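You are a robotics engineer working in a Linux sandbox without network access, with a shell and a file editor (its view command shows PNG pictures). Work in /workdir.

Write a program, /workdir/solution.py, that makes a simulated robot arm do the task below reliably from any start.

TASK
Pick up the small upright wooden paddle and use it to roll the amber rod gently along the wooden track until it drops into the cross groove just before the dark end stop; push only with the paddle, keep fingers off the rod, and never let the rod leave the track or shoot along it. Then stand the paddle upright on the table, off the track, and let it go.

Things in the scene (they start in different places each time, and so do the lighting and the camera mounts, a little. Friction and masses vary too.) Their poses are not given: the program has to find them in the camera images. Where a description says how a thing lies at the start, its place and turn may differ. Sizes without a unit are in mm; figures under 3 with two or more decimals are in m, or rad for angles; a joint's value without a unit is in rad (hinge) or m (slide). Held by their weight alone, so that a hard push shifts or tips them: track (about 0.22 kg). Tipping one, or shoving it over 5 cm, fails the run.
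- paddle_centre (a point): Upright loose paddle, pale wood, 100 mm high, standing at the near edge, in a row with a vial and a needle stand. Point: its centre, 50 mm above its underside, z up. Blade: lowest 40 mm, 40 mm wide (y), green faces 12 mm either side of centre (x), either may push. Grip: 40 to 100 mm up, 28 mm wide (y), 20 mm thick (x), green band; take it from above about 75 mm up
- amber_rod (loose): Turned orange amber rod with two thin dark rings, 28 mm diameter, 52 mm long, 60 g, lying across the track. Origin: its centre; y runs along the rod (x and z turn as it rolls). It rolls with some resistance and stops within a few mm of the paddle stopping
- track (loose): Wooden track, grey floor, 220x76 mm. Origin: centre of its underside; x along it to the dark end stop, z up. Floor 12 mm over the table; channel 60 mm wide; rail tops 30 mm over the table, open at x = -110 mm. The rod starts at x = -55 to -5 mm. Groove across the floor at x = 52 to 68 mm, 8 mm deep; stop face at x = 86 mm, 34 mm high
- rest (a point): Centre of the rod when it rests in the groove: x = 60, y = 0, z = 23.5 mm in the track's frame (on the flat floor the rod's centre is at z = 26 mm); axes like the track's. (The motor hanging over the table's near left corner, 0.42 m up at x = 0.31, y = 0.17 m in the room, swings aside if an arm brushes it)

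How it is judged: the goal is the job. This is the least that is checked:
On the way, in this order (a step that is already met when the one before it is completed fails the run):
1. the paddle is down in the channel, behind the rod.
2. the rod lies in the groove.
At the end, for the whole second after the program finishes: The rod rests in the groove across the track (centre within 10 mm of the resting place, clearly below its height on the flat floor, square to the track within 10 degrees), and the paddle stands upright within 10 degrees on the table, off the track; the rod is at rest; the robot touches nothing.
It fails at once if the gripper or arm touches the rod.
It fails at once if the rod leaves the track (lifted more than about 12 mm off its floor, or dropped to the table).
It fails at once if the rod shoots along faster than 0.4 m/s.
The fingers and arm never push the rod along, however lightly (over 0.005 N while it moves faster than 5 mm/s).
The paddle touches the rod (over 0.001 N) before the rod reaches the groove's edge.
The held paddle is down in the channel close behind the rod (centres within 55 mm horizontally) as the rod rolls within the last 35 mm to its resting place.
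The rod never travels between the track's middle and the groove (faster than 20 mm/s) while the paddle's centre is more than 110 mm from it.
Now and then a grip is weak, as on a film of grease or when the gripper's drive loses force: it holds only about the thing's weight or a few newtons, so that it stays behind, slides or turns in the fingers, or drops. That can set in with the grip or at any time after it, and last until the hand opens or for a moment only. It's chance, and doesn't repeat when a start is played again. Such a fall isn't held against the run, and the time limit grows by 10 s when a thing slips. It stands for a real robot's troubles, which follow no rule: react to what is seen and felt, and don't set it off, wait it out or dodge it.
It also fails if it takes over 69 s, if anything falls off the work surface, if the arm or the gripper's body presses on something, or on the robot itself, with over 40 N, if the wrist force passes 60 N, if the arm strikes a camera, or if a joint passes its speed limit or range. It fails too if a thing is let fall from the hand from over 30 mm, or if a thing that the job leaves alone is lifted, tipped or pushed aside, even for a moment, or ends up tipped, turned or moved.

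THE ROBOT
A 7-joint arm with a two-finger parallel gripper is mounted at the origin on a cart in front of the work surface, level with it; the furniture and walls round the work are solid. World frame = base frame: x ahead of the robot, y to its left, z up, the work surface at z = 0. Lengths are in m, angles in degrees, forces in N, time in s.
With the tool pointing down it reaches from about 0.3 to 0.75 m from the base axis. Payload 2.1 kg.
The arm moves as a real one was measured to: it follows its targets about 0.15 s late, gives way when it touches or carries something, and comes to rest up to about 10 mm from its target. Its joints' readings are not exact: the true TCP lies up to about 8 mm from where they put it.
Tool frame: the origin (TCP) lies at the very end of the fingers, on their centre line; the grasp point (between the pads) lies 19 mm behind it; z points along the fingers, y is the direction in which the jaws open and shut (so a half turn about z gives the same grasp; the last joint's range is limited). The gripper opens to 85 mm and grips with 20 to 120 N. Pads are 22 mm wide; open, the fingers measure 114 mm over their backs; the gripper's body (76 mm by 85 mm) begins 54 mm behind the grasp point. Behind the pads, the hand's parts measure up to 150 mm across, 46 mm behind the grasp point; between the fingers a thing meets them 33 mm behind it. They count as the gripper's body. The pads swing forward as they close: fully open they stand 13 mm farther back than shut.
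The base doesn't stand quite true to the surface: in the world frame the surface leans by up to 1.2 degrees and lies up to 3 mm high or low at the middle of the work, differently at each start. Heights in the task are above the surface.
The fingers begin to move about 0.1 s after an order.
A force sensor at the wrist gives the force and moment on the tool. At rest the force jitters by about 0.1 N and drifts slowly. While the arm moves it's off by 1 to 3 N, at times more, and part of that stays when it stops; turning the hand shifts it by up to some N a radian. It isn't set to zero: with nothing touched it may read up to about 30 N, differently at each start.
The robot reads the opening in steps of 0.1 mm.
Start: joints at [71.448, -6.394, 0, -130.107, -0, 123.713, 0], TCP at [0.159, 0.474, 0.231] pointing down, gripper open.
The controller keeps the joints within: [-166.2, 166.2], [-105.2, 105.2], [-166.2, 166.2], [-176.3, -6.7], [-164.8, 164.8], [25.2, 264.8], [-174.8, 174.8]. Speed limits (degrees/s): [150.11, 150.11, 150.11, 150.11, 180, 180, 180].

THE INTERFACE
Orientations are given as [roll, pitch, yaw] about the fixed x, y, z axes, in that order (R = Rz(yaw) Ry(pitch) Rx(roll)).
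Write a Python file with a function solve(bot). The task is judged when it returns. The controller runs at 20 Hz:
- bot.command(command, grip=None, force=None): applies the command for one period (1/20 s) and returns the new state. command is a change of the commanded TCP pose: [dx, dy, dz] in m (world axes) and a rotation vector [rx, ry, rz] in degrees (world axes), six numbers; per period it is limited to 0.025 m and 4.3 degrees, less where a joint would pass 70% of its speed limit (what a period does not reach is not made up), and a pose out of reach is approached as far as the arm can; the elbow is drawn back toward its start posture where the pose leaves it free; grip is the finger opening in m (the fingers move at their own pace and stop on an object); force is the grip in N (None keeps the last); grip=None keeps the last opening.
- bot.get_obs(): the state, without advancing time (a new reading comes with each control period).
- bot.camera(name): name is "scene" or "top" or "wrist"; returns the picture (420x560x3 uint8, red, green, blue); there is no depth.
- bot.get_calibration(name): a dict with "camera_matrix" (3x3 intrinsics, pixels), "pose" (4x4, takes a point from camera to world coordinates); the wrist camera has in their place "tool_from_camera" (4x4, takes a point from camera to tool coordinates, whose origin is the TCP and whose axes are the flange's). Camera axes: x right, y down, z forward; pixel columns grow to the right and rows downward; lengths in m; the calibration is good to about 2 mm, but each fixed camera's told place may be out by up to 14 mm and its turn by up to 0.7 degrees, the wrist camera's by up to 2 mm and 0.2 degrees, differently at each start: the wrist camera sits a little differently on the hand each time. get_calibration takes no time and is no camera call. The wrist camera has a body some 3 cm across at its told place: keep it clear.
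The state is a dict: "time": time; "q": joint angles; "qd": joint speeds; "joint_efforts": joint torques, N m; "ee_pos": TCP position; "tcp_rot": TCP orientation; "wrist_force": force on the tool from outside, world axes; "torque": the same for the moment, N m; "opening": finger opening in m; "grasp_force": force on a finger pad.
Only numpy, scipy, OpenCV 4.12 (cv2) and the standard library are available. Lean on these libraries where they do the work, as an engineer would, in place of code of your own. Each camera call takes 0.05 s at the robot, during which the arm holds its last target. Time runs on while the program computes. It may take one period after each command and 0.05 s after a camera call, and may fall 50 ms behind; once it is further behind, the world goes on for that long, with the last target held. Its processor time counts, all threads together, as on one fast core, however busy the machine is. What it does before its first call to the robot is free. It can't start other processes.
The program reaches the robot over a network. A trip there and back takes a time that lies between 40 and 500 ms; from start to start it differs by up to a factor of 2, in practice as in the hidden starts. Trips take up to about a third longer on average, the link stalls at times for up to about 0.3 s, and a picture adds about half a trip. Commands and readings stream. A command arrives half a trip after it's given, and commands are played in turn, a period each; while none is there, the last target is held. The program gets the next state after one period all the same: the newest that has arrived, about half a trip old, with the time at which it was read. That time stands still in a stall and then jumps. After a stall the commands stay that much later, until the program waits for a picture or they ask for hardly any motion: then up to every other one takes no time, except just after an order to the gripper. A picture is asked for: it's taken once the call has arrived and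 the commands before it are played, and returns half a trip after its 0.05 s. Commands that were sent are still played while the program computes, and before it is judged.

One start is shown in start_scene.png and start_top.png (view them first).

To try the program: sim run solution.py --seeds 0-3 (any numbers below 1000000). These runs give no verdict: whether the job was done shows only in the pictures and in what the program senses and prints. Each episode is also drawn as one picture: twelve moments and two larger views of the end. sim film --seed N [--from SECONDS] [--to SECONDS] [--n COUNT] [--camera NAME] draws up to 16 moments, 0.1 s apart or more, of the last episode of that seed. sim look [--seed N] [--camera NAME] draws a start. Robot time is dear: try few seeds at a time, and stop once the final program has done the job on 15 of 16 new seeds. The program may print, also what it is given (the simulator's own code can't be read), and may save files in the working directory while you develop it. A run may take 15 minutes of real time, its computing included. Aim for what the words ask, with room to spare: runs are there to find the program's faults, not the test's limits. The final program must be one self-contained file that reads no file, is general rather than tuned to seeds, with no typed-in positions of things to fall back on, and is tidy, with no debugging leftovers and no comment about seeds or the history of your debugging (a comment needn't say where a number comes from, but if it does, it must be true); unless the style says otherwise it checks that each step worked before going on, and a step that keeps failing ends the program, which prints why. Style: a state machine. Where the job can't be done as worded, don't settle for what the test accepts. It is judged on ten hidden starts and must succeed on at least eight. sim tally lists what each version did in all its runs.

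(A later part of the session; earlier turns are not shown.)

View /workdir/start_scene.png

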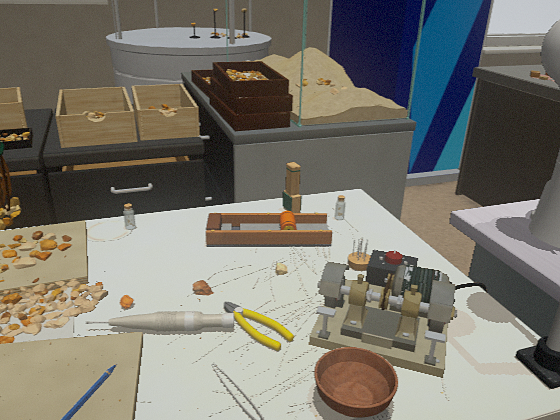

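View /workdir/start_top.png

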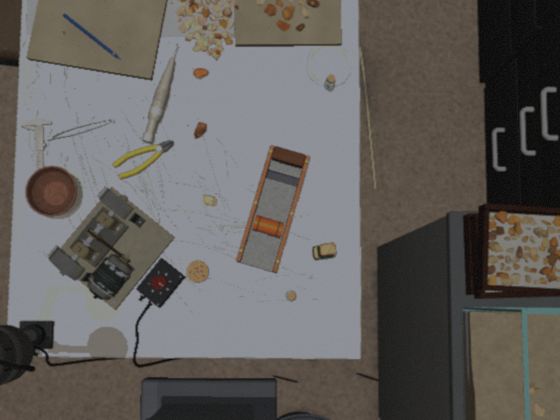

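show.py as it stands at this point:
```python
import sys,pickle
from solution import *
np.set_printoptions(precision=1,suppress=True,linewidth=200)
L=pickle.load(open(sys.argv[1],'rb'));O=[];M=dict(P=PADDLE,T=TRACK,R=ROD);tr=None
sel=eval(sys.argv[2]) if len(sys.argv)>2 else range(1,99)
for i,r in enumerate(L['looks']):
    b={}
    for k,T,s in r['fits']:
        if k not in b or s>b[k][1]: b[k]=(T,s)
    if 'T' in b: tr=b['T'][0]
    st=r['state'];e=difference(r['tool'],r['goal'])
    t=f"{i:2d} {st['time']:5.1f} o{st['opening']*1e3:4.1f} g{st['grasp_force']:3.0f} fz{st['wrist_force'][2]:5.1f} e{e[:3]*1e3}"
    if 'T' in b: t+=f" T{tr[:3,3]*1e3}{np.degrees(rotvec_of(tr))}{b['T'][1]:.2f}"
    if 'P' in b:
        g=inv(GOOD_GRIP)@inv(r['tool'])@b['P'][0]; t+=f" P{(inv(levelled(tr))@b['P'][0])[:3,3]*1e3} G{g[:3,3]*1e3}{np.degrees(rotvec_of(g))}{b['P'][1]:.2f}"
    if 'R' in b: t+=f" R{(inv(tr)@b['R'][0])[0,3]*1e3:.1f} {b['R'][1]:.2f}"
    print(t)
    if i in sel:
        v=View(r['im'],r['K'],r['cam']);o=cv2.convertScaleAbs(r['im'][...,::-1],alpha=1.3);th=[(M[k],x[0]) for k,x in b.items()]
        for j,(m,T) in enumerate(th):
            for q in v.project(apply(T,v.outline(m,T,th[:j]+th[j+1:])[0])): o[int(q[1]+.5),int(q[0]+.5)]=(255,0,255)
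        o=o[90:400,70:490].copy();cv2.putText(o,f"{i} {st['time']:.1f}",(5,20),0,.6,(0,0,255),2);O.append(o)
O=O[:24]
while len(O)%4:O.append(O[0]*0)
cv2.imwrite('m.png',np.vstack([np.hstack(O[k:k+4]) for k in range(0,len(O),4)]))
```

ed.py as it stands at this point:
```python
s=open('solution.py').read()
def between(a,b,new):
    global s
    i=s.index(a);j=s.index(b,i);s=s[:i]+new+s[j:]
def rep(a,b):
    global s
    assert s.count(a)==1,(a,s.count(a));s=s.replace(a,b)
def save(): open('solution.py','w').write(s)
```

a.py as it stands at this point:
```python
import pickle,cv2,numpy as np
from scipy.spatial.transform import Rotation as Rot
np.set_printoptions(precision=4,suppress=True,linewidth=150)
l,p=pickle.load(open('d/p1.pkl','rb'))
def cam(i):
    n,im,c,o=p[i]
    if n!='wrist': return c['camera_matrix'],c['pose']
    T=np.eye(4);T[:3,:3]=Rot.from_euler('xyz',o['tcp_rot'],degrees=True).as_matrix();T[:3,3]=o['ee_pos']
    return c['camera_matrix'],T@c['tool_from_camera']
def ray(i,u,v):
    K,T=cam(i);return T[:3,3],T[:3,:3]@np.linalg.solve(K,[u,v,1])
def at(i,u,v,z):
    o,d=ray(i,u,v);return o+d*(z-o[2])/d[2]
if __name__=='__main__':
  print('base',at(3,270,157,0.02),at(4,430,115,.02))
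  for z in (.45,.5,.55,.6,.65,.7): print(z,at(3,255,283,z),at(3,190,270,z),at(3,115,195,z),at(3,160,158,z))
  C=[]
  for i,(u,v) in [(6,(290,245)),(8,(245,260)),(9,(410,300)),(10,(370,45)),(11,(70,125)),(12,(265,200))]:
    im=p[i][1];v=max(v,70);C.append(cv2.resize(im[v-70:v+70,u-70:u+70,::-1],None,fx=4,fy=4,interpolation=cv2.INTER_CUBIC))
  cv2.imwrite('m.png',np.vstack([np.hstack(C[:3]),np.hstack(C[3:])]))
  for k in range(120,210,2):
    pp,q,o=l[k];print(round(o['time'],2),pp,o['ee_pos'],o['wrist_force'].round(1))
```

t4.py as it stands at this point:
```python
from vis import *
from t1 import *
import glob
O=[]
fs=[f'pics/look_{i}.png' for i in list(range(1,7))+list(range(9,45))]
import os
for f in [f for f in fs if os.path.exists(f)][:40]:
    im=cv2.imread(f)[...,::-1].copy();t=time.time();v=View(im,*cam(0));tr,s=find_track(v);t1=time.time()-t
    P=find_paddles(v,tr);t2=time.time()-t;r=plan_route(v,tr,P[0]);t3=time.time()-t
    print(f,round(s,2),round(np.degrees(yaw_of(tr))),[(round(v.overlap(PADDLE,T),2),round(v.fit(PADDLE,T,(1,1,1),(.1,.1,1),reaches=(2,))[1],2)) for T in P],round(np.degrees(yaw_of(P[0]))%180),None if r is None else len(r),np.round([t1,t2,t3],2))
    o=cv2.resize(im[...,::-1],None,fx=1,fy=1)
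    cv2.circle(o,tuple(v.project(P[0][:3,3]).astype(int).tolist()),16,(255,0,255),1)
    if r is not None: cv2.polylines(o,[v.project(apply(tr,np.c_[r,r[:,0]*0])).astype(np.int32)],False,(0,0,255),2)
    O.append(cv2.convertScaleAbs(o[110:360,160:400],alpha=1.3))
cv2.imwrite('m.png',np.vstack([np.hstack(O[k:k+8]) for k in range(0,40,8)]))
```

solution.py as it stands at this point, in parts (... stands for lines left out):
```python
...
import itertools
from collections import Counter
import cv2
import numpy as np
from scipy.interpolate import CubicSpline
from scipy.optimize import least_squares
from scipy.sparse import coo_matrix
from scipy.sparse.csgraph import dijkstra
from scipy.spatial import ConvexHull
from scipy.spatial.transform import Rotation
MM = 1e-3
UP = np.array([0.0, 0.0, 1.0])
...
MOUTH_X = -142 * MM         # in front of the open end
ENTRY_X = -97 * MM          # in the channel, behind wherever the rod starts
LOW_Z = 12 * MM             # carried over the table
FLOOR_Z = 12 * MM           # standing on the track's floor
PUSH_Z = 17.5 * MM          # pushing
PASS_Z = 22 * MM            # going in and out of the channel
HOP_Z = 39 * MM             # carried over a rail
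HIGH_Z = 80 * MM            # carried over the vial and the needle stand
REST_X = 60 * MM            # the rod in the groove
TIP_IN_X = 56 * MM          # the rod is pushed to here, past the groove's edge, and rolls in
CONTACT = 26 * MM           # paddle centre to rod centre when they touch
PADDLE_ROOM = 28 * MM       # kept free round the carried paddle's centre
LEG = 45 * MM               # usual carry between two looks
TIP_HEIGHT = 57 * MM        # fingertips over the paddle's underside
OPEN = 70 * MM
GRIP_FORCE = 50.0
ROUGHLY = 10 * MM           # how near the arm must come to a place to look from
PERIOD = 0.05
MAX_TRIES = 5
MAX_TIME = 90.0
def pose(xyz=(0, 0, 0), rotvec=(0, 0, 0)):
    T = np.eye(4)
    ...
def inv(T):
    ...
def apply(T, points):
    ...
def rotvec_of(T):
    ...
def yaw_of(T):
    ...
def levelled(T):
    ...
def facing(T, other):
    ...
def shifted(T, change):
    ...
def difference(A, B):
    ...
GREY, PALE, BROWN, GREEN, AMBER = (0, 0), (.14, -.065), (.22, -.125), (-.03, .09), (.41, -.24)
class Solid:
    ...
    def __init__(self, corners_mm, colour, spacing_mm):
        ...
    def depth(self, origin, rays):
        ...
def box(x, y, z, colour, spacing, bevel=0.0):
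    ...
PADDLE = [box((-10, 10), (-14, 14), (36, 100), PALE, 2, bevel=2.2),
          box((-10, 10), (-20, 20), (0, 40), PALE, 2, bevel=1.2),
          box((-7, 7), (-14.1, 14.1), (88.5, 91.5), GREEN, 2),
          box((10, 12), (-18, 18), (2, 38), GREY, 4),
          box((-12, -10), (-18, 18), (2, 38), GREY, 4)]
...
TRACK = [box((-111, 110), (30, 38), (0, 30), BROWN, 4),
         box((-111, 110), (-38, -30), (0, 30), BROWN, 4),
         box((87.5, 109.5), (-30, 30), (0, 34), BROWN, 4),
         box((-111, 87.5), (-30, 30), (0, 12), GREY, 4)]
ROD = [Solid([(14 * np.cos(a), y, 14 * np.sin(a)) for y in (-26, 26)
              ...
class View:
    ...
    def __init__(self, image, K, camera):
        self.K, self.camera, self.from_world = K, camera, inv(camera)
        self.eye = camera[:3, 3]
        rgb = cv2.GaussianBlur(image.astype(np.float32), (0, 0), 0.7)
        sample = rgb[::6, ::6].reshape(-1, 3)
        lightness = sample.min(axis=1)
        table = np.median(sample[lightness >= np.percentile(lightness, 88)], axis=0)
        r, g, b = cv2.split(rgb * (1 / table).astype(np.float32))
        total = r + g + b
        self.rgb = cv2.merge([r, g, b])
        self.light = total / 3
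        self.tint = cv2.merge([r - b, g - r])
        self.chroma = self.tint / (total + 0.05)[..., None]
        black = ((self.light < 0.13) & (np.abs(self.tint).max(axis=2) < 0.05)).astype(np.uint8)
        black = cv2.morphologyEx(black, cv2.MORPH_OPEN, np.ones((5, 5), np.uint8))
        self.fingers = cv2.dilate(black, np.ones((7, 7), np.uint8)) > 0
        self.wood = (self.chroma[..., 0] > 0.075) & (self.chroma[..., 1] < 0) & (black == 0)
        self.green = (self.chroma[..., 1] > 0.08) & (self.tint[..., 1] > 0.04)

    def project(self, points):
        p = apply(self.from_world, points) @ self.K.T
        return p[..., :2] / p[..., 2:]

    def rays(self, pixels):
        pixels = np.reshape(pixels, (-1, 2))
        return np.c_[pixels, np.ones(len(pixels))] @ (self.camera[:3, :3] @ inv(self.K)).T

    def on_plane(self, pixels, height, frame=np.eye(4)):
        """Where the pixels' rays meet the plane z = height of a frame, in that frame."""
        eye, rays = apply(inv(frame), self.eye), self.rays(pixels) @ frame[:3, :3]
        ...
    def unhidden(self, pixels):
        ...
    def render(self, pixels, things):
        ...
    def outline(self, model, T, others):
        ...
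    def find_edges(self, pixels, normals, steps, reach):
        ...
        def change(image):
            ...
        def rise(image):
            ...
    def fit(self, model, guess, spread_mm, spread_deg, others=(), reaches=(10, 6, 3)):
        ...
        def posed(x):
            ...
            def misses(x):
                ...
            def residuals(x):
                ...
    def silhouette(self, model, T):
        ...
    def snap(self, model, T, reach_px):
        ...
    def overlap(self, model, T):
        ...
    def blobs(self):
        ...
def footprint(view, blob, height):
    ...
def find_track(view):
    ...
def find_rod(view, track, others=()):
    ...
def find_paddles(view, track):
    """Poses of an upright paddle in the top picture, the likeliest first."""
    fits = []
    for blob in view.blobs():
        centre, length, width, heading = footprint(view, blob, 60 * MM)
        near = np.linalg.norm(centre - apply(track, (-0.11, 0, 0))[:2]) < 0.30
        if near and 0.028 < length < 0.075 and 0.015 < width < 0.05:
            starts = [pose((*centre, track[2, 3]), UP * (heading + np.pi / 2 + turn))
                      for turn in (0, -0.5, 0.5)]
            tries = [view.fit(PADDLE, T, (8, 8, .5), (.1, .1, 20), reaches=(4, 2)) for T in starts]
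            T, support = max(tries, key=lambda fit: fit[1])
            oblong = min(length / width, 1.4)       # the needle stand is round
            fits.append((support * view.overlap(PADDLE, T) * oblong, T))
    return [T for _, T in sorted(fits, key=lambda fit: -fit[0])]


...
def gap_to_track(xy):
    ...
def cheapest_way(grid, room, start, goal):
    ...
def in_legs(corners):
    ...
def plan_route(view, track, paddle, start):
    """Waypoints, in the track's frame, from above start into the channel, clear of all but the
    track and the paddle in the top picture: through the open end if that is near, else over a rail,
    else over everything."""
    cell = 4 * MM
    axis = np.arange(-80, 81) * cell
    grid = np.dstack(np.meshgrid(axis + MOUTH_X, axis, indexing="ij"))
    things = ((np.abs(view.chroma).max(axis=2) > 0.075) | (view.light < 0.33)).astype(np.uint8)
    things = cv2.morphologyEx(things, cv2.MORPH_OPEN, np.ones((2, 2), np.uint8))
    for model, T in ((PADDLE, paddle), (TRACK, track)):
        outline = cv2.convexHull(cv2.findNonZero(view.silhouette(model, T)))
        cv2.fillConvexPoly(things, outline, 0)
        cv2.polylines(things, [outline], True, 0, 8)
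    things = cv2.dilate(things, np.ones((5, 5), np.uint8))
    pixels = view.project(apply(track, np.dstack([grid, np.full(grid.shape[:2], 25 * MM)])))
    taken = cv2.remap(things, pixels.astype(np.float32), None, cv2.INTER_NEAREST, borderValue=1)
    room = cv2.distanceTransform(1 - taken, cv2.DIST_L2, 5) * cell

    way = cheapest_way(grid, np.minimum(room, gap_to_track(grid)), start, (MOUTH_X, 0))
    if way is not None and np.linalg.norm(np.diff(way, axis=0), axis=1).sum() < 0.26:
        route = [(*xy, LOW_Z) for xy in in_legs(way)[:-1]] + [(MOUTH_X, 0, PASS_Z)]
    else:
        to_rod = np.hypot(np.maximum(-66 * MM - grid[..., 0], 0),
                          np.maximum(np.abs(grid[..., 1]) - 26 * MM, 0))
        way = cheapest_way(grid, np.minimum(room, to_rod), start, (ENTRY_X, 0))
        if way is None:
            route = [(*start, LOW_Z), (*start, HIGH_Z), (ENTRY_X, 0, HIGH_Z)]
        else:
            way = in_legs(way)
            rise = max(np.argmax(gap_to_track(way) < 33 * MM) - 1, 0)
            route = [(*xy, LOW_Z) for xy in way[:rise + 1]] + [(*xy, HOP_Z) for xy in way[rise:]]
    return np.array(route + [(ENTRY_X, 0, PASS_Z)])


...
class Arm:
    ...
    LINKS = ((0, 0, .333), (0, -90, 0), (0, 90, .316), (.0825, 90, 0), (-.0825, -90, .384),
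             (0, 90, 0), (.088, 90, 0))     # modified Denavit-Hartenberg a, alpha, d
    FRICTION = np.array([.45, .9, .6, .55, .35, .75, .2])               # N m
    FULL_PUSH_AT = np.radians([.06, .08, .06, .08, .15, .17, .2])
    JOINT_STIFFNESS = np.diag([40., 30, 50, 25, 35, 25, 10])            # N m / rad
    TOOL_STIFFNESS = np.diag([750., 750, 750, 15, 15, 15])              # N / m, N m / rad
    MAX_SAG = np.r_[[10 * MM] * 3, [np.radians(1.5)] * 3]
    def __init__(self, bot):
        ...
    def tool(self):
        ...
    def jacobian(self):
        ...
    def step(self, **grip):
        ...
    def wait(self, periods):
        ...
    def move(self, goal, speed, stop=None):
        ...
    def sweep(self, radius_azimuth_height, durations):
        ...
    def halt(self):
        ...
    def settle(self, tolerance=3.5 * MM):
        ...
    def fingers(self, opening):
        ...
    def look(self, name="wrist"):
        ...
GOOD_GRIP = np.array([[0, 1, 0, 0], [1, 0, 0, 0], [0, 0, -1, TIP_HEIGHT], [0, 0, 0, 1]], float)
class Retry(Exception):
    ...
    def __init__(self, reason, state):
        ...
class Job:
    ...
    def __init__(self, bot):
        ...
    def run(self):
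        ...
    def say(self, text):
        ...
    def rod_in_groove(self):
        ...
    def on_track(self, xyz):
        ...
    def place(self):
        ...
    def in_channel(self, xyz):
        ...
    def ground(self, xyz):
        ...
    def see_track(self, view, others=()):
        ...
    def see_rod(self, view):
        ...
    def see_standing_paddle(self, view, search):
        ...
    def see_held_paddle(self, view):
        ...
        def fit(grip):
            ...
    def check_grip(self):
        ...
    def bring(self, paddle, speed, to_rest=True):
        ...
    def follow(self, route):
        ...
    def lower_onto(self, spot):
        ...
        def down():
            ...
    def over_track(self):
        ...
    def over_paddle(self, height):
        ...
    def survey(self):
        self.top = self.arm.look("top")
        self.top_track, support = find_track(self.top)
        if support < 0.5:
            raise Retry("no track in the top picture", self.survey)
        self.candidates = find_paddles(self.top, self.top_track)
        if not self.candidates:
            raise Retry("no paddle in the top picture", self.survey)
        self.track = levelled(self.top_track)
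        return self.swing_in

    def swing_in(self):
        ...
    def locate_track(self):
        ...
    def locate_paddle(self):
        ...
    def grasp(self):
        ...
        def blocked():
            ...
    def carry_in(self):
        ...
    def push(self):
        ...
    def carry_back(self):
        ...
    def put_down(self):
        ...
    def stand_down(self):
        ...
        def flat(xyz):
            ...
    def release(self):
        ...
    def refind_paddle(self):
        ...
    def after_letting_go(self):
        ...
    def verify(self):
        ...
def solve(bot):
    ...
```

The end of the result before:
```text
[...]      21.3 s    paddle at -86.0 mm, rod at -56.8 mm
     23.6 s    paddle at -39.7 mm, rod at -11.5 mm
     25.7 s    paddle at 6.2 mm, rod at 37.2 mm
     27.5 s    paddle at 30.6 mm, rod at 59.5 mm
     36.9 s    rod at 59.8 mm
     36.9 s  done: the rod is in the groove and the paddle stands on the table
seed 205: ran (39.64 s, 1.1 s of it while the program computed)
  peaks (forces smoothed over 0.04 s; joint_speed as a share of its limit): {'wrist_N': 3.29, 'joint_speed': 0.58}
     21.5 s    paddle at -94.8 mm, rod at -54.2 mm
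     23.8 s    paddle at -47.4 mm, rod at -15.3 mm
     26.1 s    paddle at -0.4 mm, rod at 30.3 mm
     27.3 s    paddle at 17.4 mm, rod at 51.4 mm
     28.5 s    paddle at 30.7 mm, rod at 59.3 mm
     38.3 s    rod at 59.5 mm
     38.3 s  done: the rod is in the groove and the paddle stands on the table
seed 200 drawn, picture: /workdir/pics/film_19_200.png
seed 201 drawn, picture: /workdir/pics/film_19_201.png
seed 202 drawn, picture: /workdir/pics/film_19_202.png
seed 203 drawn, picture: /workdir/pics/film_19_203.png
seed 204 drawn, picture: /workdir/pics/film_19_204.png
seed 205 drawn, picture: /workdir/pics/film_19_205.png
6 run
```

```bash
cd /workdir; sim run solution.py --seeds 206-210 > f2.txt; grep -E "^seed.*(ran|fail|err)|peaks|failed|giving|done|s    rod|Error" f2.txt
```

```text
seed 206: ran (17.06 s, 0.58 s of it while the program computed)
  peaks (forces smoothed over 0.04 s; joint_speed as a share of its limit): {'wrist_N': 2.51, 'joint_speed': 0.57}
      8.3 s  locate_paddle failed: that is not the paddle
     10.7 s  locate_paddle failed: that is not the paddle
     13.8 s  locate_paddle failed: that is not the paddle
     15.6 s  locate_paddle failed: that is not the paddle
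     15.6 s  locate_paddle failed: no upright paddle where the top picture suggested one
     15.6 s  giving up: no upright paddle where the top picture suggested one
seed 207: ran (37.37 s, 0.79 s of it while the program computed)
  peaks (forces smoothed over 0.04 s; joint_speed as a share of its limit): {'wrist_N': 3.45, 'joint_speed': 0.57}
     36.0 s    rod at 60.4 mm
     36.0 s  done: the rod is in the groove and the paddle stands on the table
seed 208: ran (45.63 s, 1.66 s of it while the program computed)
  peaks (forces smoothed over 0.04 s; joint_speed as a share of its limit): {'wrist_N': 5.15, 'joint_speed': 0.56}
     13.4 s  carry_in failed: weak grip: 7 N, paddle moved 12 mm and 1 deg
     44.3 s    rod at 59.8 mm
     44.3 s  done: the rod is in the groove and the paddle stands on the table
seed 209: ran (42.8 s, 0.82 s of it while the program computed)
  peaks (forces smoothed over 0.04 s; joint_speed as a share of its limit): {'wrist_N': 4.04, 'joint_speed': 0.61}
     41.5 s    rod at 59.9 mm
     41.5 s  done: the rod is in the groove and the paddle stands on the table
seed 210: ran (36.04 s, 0.92 s of it while the program computed)
  peaks (forces smoothed over 0.04 s; joint_speed as a share of its limit): {'wrist_N': 4.0, 'joint_speed': 0.63}
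     34.7 s    rod at 59.3 mm
     34.7 s  done: the rod is in the groove and the paddle stands on the table
```

```bash
cd /workdir; cat solution.py rec.py > dev.py; sim run dev.py --seeds 206 | tee out.txt; f=$(grep -o 'd/r_.*pkl' out.txt); python3 show.py $f "range(0,8)"
```

View /workdir/m.png

```text
seed 206: ran (17.06 s, 0.64 s of it while the program computed)
  peaks (forces smoothed over 0.04 s; joint_speed as a share of its limit): {'wrist_N': 2.53, 'joint_speed': 0.57}
  printed:
      0.0 s  survey
      0.1 s  swing_in
      4.7 s  locate_track
      6.2 s  locate_paddle
      8.3 s  locate_paddle failed: that is not the paddle
      8.3 s  locate_paddle
     10.8 s  locate_paddle failed: that is not the paddle
     10.8 s  locate_paddle
     13.8 s  locate_paddle failed: that is not the paddle
     13.8 s  locate_paddle
     15.6 s  locate_paddle failed: that is not the paddle
     15.6 s  locate_paddle
     15.6 s  locate_paddle failed: no upright paddle where the top picture suggested one
     15.6 s  giving up: no upright paddle where the top picture suggested one
    d/r_62808.pkl
seed 206 drawn, picture: /workdir/pics/film_25_206.png
1 run
 0   0.1 o85.4 g  0 fz  3.5 e[-0.  0.  0.] T[ 592.5 -190.8   -3.9][  0.   -0.  -24.7]0.92 P[-200.6  -70.3    0. ] G[ 415.5 -540.5 -178.3][ -0.   -0.  170.1]0.63
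 1   6.2 o70.0 g  0 fz  3.6 e[-0.3  2.1 -3. ] T[ 604.2 -193.9   -0.6][  0.3  -0.1 -25.3]0.94
 2   8.3 o70.0 g  0 fz  3.5 e[-1.6  2.   0.1] P[-213.6 -100.5   -0.1] G[ -8.2 -31.7 -75.3][ 0.1 -0.3 -8.2]0.25
 3  10.8 o70.0 g  0 fz  3.4 e[ 0.6 -5.4 -0.7] P[-365.   -10.5    0.2] G[  1.5  14.5 -73.9][ 0.7 -0.2  0.3]0.19
 4  13.8 o70.0 g  0 fz  3.5 e[-1.6  1.   1.6] P[-279.1 -267.3   -0.1] G[-19.  -21.3 -76.7][-0.  -0.2 37.6]0.19
 5  15.6 o70.0 g  0 fz  3.6 e[3.3 0.1 0.5] P[-310.2 -146.3   -0.1] G[ -7.7 -14.8 -75.5][-0.2  0.4  7.8]0.21
```

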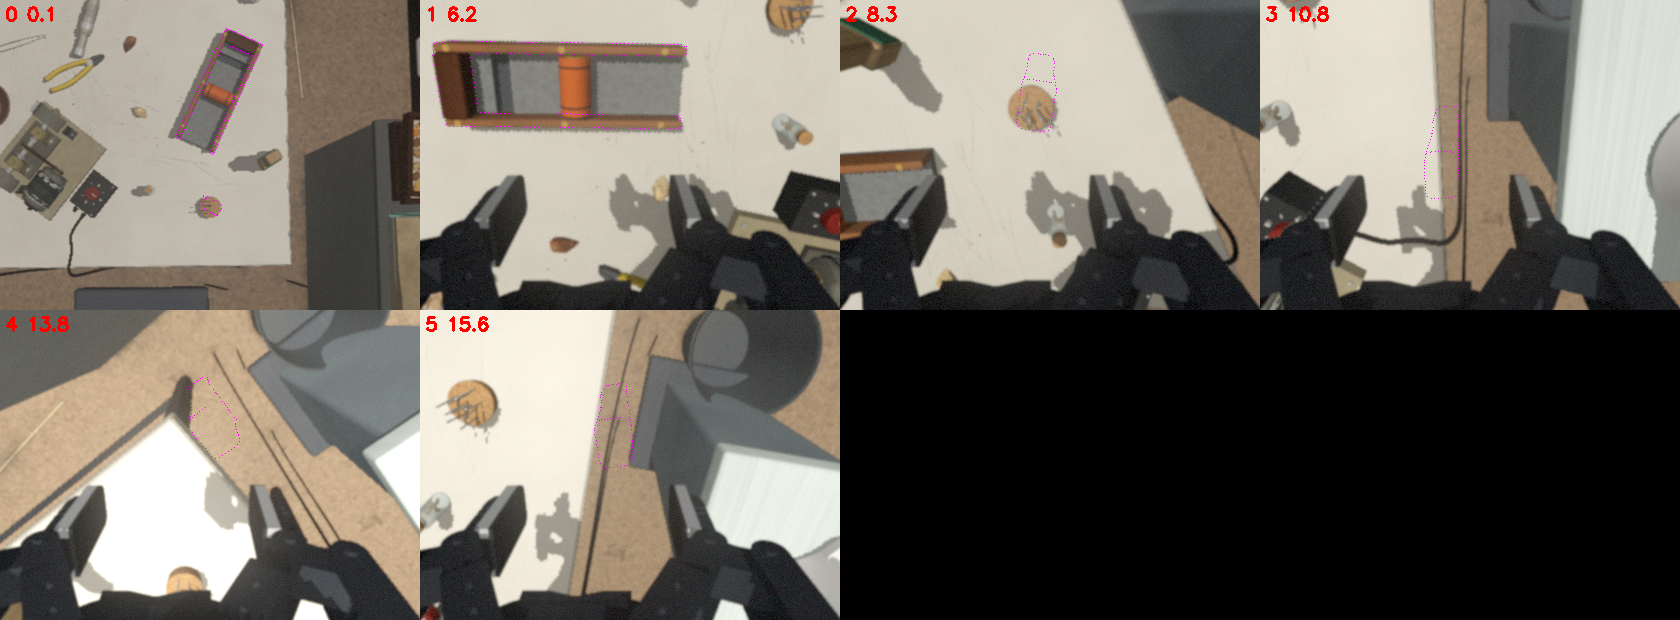

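```bash
cd /workdir; cat > t14.py <<'E'
import pickle
from solution import *
r=pickle.load(open('d/r_62808.pkl','rb'))['looks'][0];v=View(r['im'],r['K'],r['cam'])
for b in v.blobs():
    if np.linalg.norm(b.mean(0)-(340,250))<25: print(b.mean(0),footprint(v,b,.06))
s=np.s_[215:325,255:375]
a=r['im'][s][...,::-1];b=np.dstack([v.green[s]*0,v.green[s]*255,v.wood[s]*255]).astype(np.uint8);c=cv2.cvtColor(np.clip(v.chroma[s][...,0]*1200+60,0,255).astype(np.uint8),cv2.COLOR_GRAY2BGR)
cv2.imwrite('m.png',cv2.resize(np.hstack([a,b,c]),None,fx=5,fy=5,interpolation=0));print(v.chroma[248,345],v.chroma[280,320],v.light[280,320])
E
python3 t14.py; for s in $(seq 40 119); do sim look --seed $s --camera top | cut -d' ' -f2; done > looks2.txt; wc -l looks2.txt
```

View /workdir/m.png

```text
[343.         246.55555556] (array([ 0.46600035, -0.28345802]), 0.02482708916068077, 0.017174923792481422, np.float64(2.1465732857876545))
[ 0.10532328 -0.04885463] [-1.3102526e-03  8.6684078e-05] 0.995492
80 looks2.txt
```

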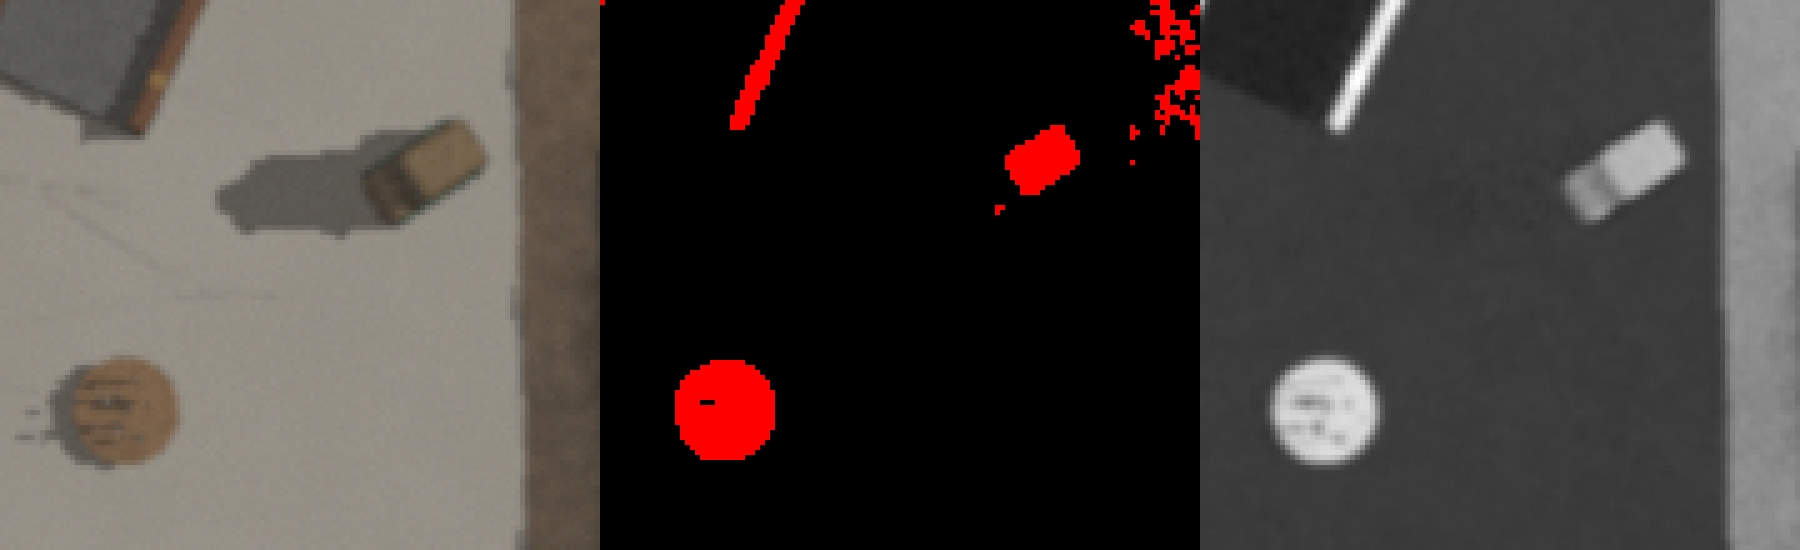

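```bash
cd /workdir; python3 - <<'E'
from ed import *
between("        self.tint = cv2.merge","    def project(",'''        self.tint = cv2.merge([r - b, g - r])
        black = ((self.light < 0.13) & (np.abs(self.tint).max(axis=2) < 0.05)).astype(np.uint8)
        self.black = cv2.morphologyEx(black, cv2.MORPH_OPEN, np.ones((5, 5), np.uint8))
        self.fingers = cv2.dilate(self.black, np.ones((7, 7), np.uint8)) > 0
        self.classify()

    def classify(self):
        self.chroma = self.tint / (3 * self.light + 0.05)[..., None]
        self.wood = (self.chroma[..., 0] > 0.07) & (self.chroma[..., 1] < 0) & (self.black == 0)
        self.green = (self.chroma[..., 1] > 0.08) & (self.tint[..., 1] > 0.04)

    def match_saturation(self, track):
        """Scale the colours, which the light may wash out, so that the rails have their own."""
        rails = [(x, y, 0.03) for x in np.linspace(-0.08, 0.08, 17) for y in (-0.034, 0.034)]
        u, v = np.round(self.project(apply(track, rails))).astype(int).T
        self.tint *= BROWN[0] / np.clip(np.median(self.chroma[v, u, 0]), 0.1, 0.3)
        self.classify()

''')
rep("""        total = r + g + b
        self.rgb = cv2.merge([r, g, b])
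        self.light = total / 3
""","""        self.rgb = cv2.merge([r, g, b])
        self.light = (r + g + b) / 3
""")
rep("        self.candidates = find_paddles(","        self.top.match_saturation(self.top_track)\n        self.candidates = find_paddles(")
rep("0.028 < length < 0.075 and 0.015 < width < 0.05","0.02 < length < 0.08 and 0.012 < width < 0.055")
rep("""            fits.append((support * view.overlap(PADDLE, T) * oblong, T))""","""            overlap = view.overlap(PADDLE, T)
            if overlap > 0.33:
                fits.append((support * overlap * oblong, T))""")
rep("max(axis=2) > 0.075) | (view.light < 0.33)","max(axis=2) > 0.06) | (view.light < 0.33)")
save()
E
cat > t15.py <<'E'
from solution import *
from a import cam
import os,pickle
fs=[f for f in [f'pics/look_{i}.png' for i in list(range(1,7))+list(range(9,44))] if os.path.exists(f) and f!='pics/look_21.png'][:39]+open('looks2.txt').read().split()
ims=[cv2.imread(f)[...,::-1].copy() for f in fs]+[pickle.load(open('d/r_62808.pkl','rb'))['looks'][0]['im']];O=[]
for im in ims:
    v=View(im,*cam(0));tr,s=find_track(v);v.match_saturation(tr);P=find_paddles(v,tr);r=plan_route(v,tr,P[0],(inv(tr)@P[0])[:2,3])
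    print(round(s,2),len(P),round(r[:,2].max()*1e3),round(v.overlap(PADDLE,P[0]),2),end='; ')
    o=cv2.convertScaleAbs(im[...,::-1],alpha=1.3)
    th=cv2.morphologyEx(((np.abs(v.chroma).max(axis=2)>.06)|(v.light<.33)).astype(np.uint8),cv2.MORPH_OPEN,np.ones((2,2),np.uint8))
    cv2.drawContours(o,cv2.findContours(cv2.dilate(th,np.ones((5,5))),cv2.RETR_LIST,1)[0],-1,(0,170,0),1)
    cv2.circle(o,tuple(v.project(P[0][:3,3]).astype(int).tolist()),18,(255,0,255),2)
    cv2.polylines(o,[v.project(apply(tr,r)).astype(np.int32)],False,(0,0,255) if r[:,2].max()<.03 else (255,0,0) if r[:,2].max()<.05 else (0,255,255),2)
    O.append(o[190:340,175:385])
for n,k0 in(('m.png',0),('m2.png',60)): cv2.imwrite(n,np.vstack([np.hstack(O[k:k+6]) for k in range(k0,k0+60,6)]))
E
python3 t15.py
```

View /workdir/m.png

View /workdir/m2.png

```text
0.97 4 22 0.76; 0.98 4 22 0.78; 0.92 4 22 0.78; 0.94 4 22 0.79; 0.97 3 22 0.82; 0.9 5 39 0.83; 0.95 3 22 0.8; 0.94 3 22 0.83; 0.94 3 22 0.83; 0.9 3 22 0.81; 0.88 4 22 0.76; 0.96 4 22 0.83; 0.93 3 39 0.74; 0.96 3 22 0.73; 0.97 3 22 0.75; 0.98 3 22 0.78; 0.91 3 39 0.69; 0.99 3 22 0.7; 0.9 4 22 0.76; 0.91 4 39 0.7; 0.9 4 22 0.78; 0.86 3 22 0.77; 0.88 3 22 0.83; 0.85 4 22 0.73; 0.99 3 22 0.74; 0.71 3 22 0.8; 0.89 3 22 0.81; 0.91 5 22 0.68; 0.96 3 39 0.71; 0.91 4 39 0.75; 0.91 4 39 0.67; 0.9 4 22 0.82; 0.92 3 39 0.8; 0.93 3 39 0.77; 0.97 4 39 0.84; 0.88 3 22 0.7; 0.99 3 22 0.82; 0.9 3 22 0.78; 0.99 3 39 0.8; 0.98 4 22 0.82; 0.86 3 22 0.81; 0.95 3 22 0.87; 0.91 4 22 0.85; 0.96 4 22 0.77; 0.95 3 22 0.78; 0.98 3 22 0.86; 0.98 3 22 0.78; 0.9 3 22 0.77; 0.86 3 22 0.75; 0.92 4 22 0.79; 0.97 4 22 0.79; 0.89 5 39 0.78; 0.99 3 22 0.75; 0.89 3 22 0.71; 0.96 4 22 0.74; 0.92 4 22 0.83; 0.96 3 22 0.79; 0.87 3 39 0.75; 0.93 3 22 0.72; 0.97 4 22 0.75; 0.98 3 22 0.76; 0.96 3 39 0.78; 0.88 5 22 0.73; 0.97 3 22 0.82; 0.98 4 22 0.79; 0.9 4 22 0.74; 0.93 4 39 0.76; 0.9 3 39 0.69; 0.88 3 22 0.75; 0.89 3 22 0.74; 0.87 3 22 0.76; 0.9 4 22 0.69; 0.9 3 22 0.79; 0.98 4 22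 0.8; 0.87 4 39 0.79; 0.98 3 22 0.75; 0.89 5 22 0.73; 0.97 3 39 0.73; 0.92 3 22 0.8; 0.99 4 22 0.78; 0.88 3 22 0.73; 0.89 3 22 0.72; 0.96 3 22 0.72; 0.99 3 22 0.74; 0.95 3 39 0.71; 0.97 3 22 0.73; 0.93 3 39 0.71; 0.97 4 22 0.78; 0.85 4 22 0.74; 0.97 3 22 0.8; 0.97 3 22 0.8; 0.91 4 22 0.7; 0.84 3 39 0.79; 0.85 3 22 0.72; 0.95 3 22 0.76; 0.86 3 22 0.73; 0.9 4 22 0.78; 0.88 3 22 0.79; 0.93 3 22 0.81; 0.84 3 22 0.8; 0.92 4 22 0.81; 0.92 4 22 0.71; 0.87 3 22 0.77; 0.98 4 22 0.77; 0.93 3 22 0.8; 0.99 4 22 0.82; 0.93 3 22 0.79; 0.97 4 22 0.77; 0.97 4 22 0.75; 0.9 4 22 0.76; 0.98 3 39 0.8; 0.94 5 22 0.82; 0.92 3 22 0.65; 0.97 3 22 0.73; 0.99 4 39 0.75; 0.97 3 39 0.76; 0.92 3 22 0.7; 0.88 3 22 0.81; 0.88 4 22 0.77; 0.81 3 22 0.76;
```

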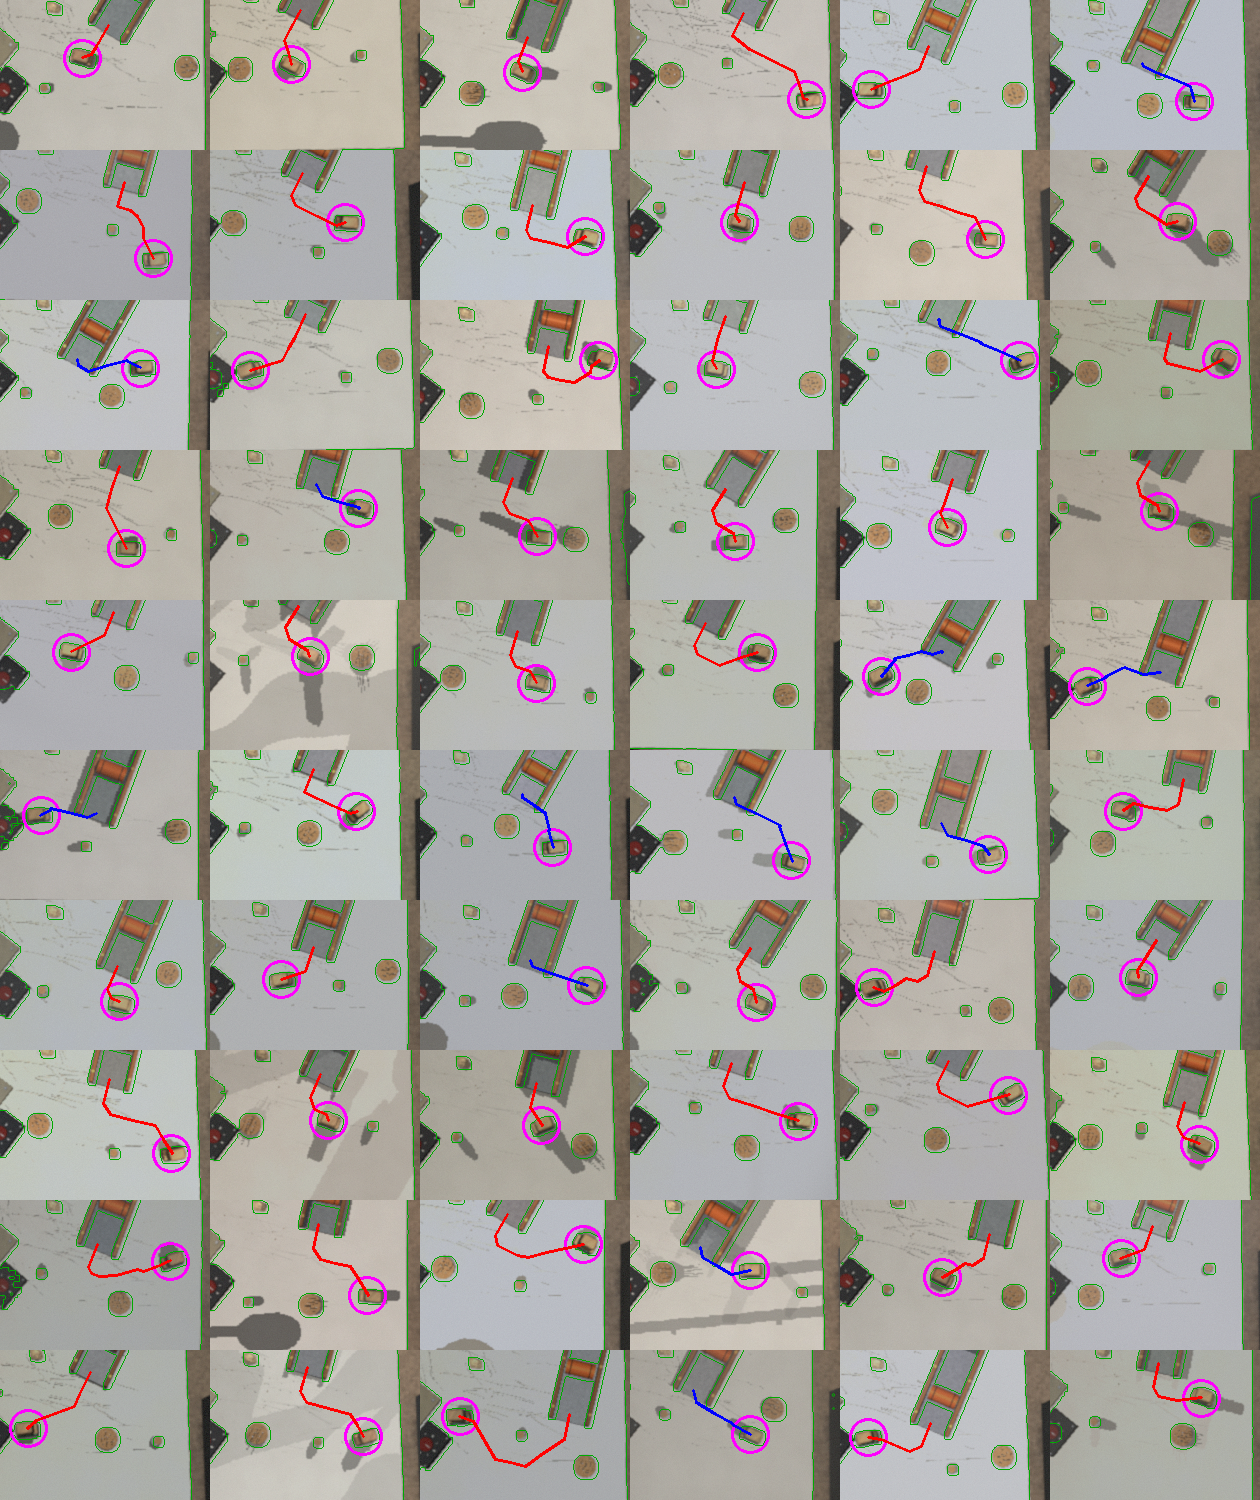

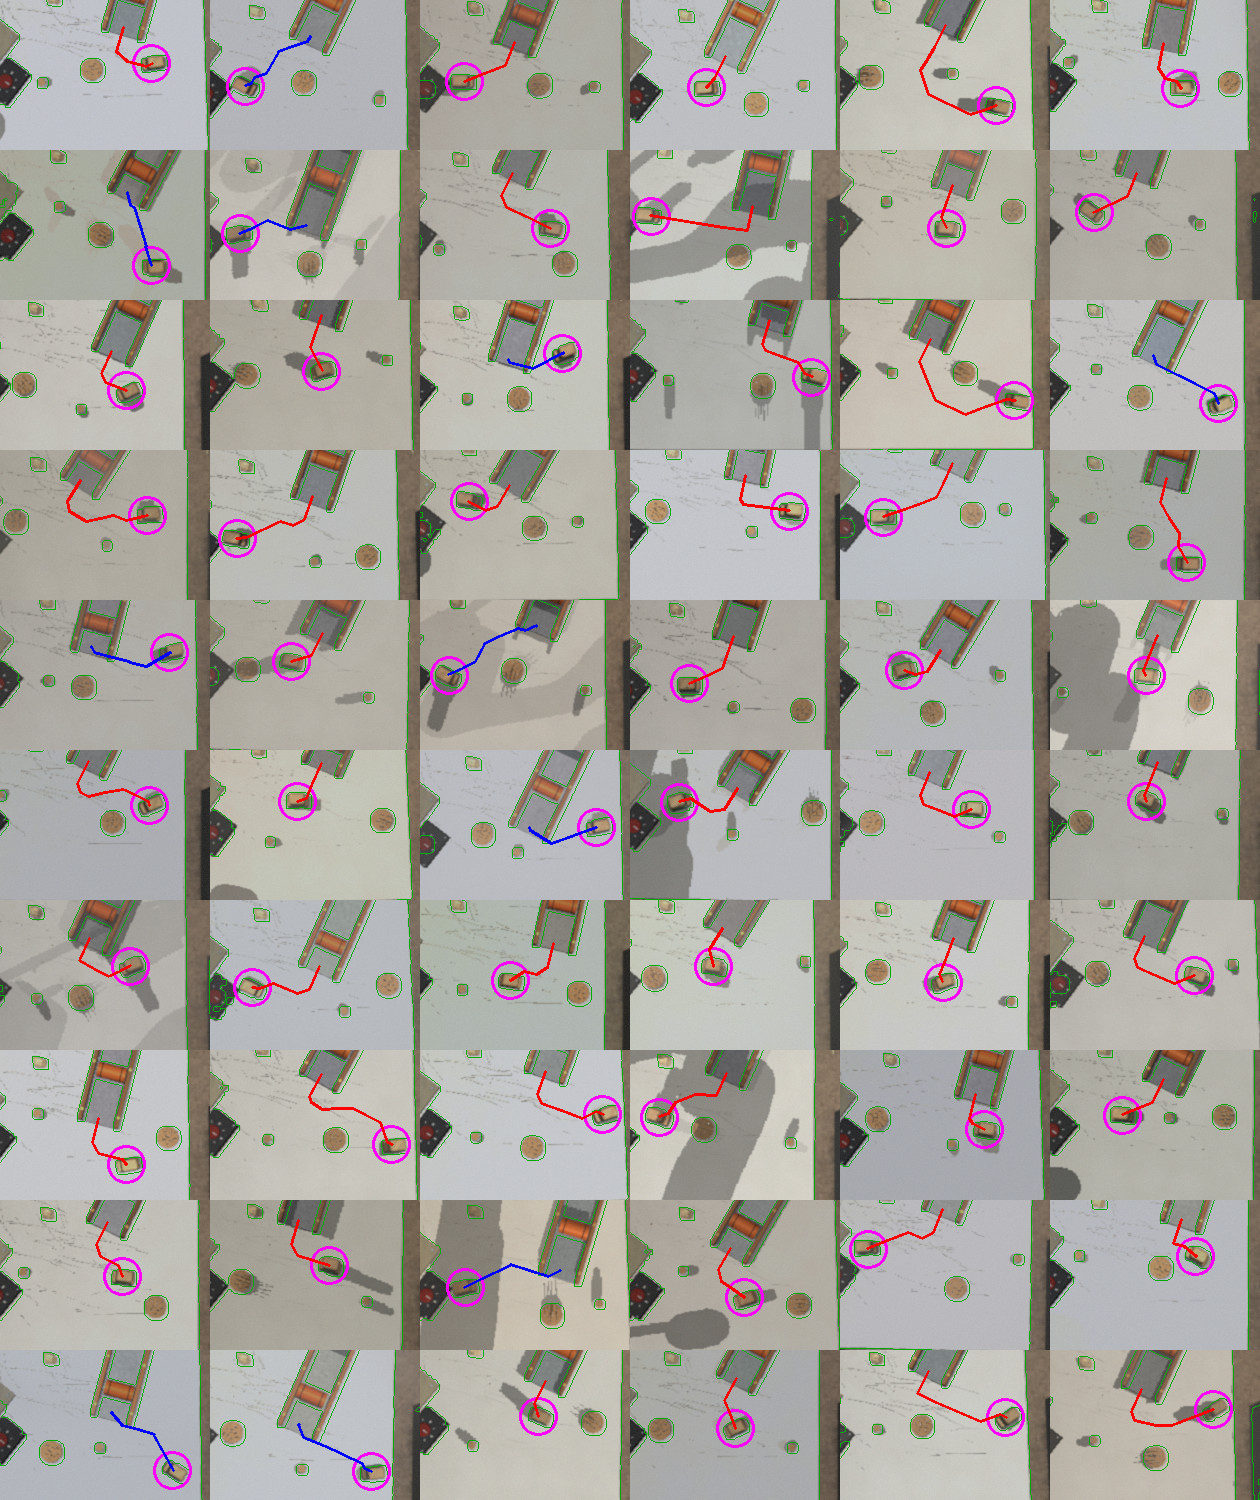

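```bash
cd /workdir; sim run solution.py --seeds 300-307 > f3.txt; grep -E "^seed.*(ran|fail|err)|peaks|failed|giving|done|s    rod|Error" f3.txt
```

```text
seed 300: ran (42.63 s, 0.81 s of it while the program computed)
  peaks (forces smoothed over 0.04 s; joint_speed as a share of its limit): {'wrist_N': 6.85, 'joint_speed': 0.54}
     41.3 s    rod at 59.6 mm
     41.3 s  done: the rod is in the groove and the paddle stands on the table
seed 301: ran (12.34 s, 0.72 s of it while the program computed)
  peaks (forces smoothed over 0.04 s; joint_speed as a share of its limit): {'wrist_N': 1.88, 'joint_speed': 0.56}
      7.3 s  locate_paddle failed: that is not the paddle
      9.2 s  locate_paddle failed: that is not the paddle
     10.8 s  locate_paddle failed: that is not the paddle
     10.8 s  locate_paddle failed: no upright paddle where the top picture suggested one
     10.8 s  giving up: no upright paddle where the top picture suggested one
seed 302: ran (42.63 s, 0.94 s of it while the program computed)
  peaks (forces smoothed over 0.04 s; joint_speed as a share of its limit): {'wrist_N': 4.6, 'joint_speed': 0.62}
     41.3 s    rod at 59.6 mm
     41.3 s  done: the rod is in the groove and the paddle stands on the table
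seed 303: ran (44.43 s, 0.82 s of it while the program computed)
  peaks (forces smoothed over 0.04 s; joint_speed as a share of its limit): {'wrist_N': 4.57, 'joint_speed': 0.57}
     43.1 s    rod at 59.8 mm
     43.1 s  done: the rod is in the groove and the paddle stands on the table
seed 304: ran (40.24 s, 0.62 s of it while the program computed)
  peaks (forces smoothed over 0.04 s; joint_speed as a share of its limit): {'wrist_N': 2.78, 'joint_speed': 0.48}
     38.9 s    rod at 60.1 mm
     38.9 s  done: the rod is in the groove and the paddle stands on the table
seed 305: ran (39.96 s, 1.02 s of it while the program computed)
  peaks (forces smoothed over 0.04 s; joint_speed as a share of its limit): {'wrist_N': 3.61, 'joint_speed': 0.6}
     38.6 s    rod at 59.8 mm
     38.6 s  done: the rod is in the groove and the paddle stands on the table
seed 306: ran (39.6 s, 0.74 s of it while the program computed)
  peaks (forces smoothed over 0.04 s; joint_speed as a share of its limit): {'wrist_N': 4.39, 'joint_speed': 0.55}
     38.3 s    rod at 59.9 mm
     38.3 s  done: the rod is in the groove and the paddle stands on the table
seed 307: ran (43.74 s, 0.99 s of it while the program computed)
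  peaks (forces smoothed over 0.04 s; joint_speed as a share of its limit): {'wrist_N': 4.34, 'joint_speed': 0.55}
     42.4 s    rod at 59.9 mm
     42.4 s  done: the rod is in the groove and the paddle stands on the table
```

```bash
cd /workdir; cat solution.py rec.py > dev.py; sim run dev.py --seeds 301 | tee out.txt | tail -12; f=$(grep -o 'd/r_.*pkl' out.txt); python3 show.py $f "range(0,8)"
```

View /workdir/m.png

```text
      6.0 s  locate_paddle
      7.8 s  locate_paddle failed: that is not the paddle
      7.8 s  locate_paddle
      9.6 s  locate_paddle failed: that is not the paddle
      9.6 s  locate_paddle
     11.3 s  locate_paddle failed: that is not the paddle
     11.3 s  locate_paddle
     11.3 s  locate_paddle failed: no upright paddle where the top picture suggested one
     11.3 s  giving up: no upright paddle where the top picture suggested one
    d/r_78129.pkl
seed 301 drawn, picture: /workdir/pics/film_34_301.png
1 run
 0   0.1 o85.4 g  0 fz  5.8 e[ 0. -0. -0.] T[ 587.8 -205.9   -2.5][  0.    0.  -12.5]0.98 P[-203.7  -68.9   -0. ] G[ 427.5 -597.7 -177. ][   0.     0.  -175.9]0.84
 1   6.0 o70.0 g  0 fz  5.7 e[-0.3  2.3 -3.1] T[ 598.7 -193.1   -5.1][  0.1   0.1 -13.8]0.80
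 2   7.8 o70.0 g  0 fz  5.7 e[-1.6  2.3  0.3] P[-205.3  -70.7   -0. ] G[  1.1  -3.9 -75.3][-0.2 -0.  12.8]0.48
 3   9.6 o70.0 g  0 fz  5.9 e[ 1.7 -3.  -0.3] P[-202.   131.6    0.4] G[  2.4  11.3 -74.1][ 0.2 -0.3  2.6]0.31
 4  11.3 o70.0 g  0 fz  5.6 e[-1.9 -4.9 -1.5] P[-236.8  165.5   -0.2] G[ -6.2 -13.5 -73.9][ 0.6 -0.2 -1.6]0.21
```

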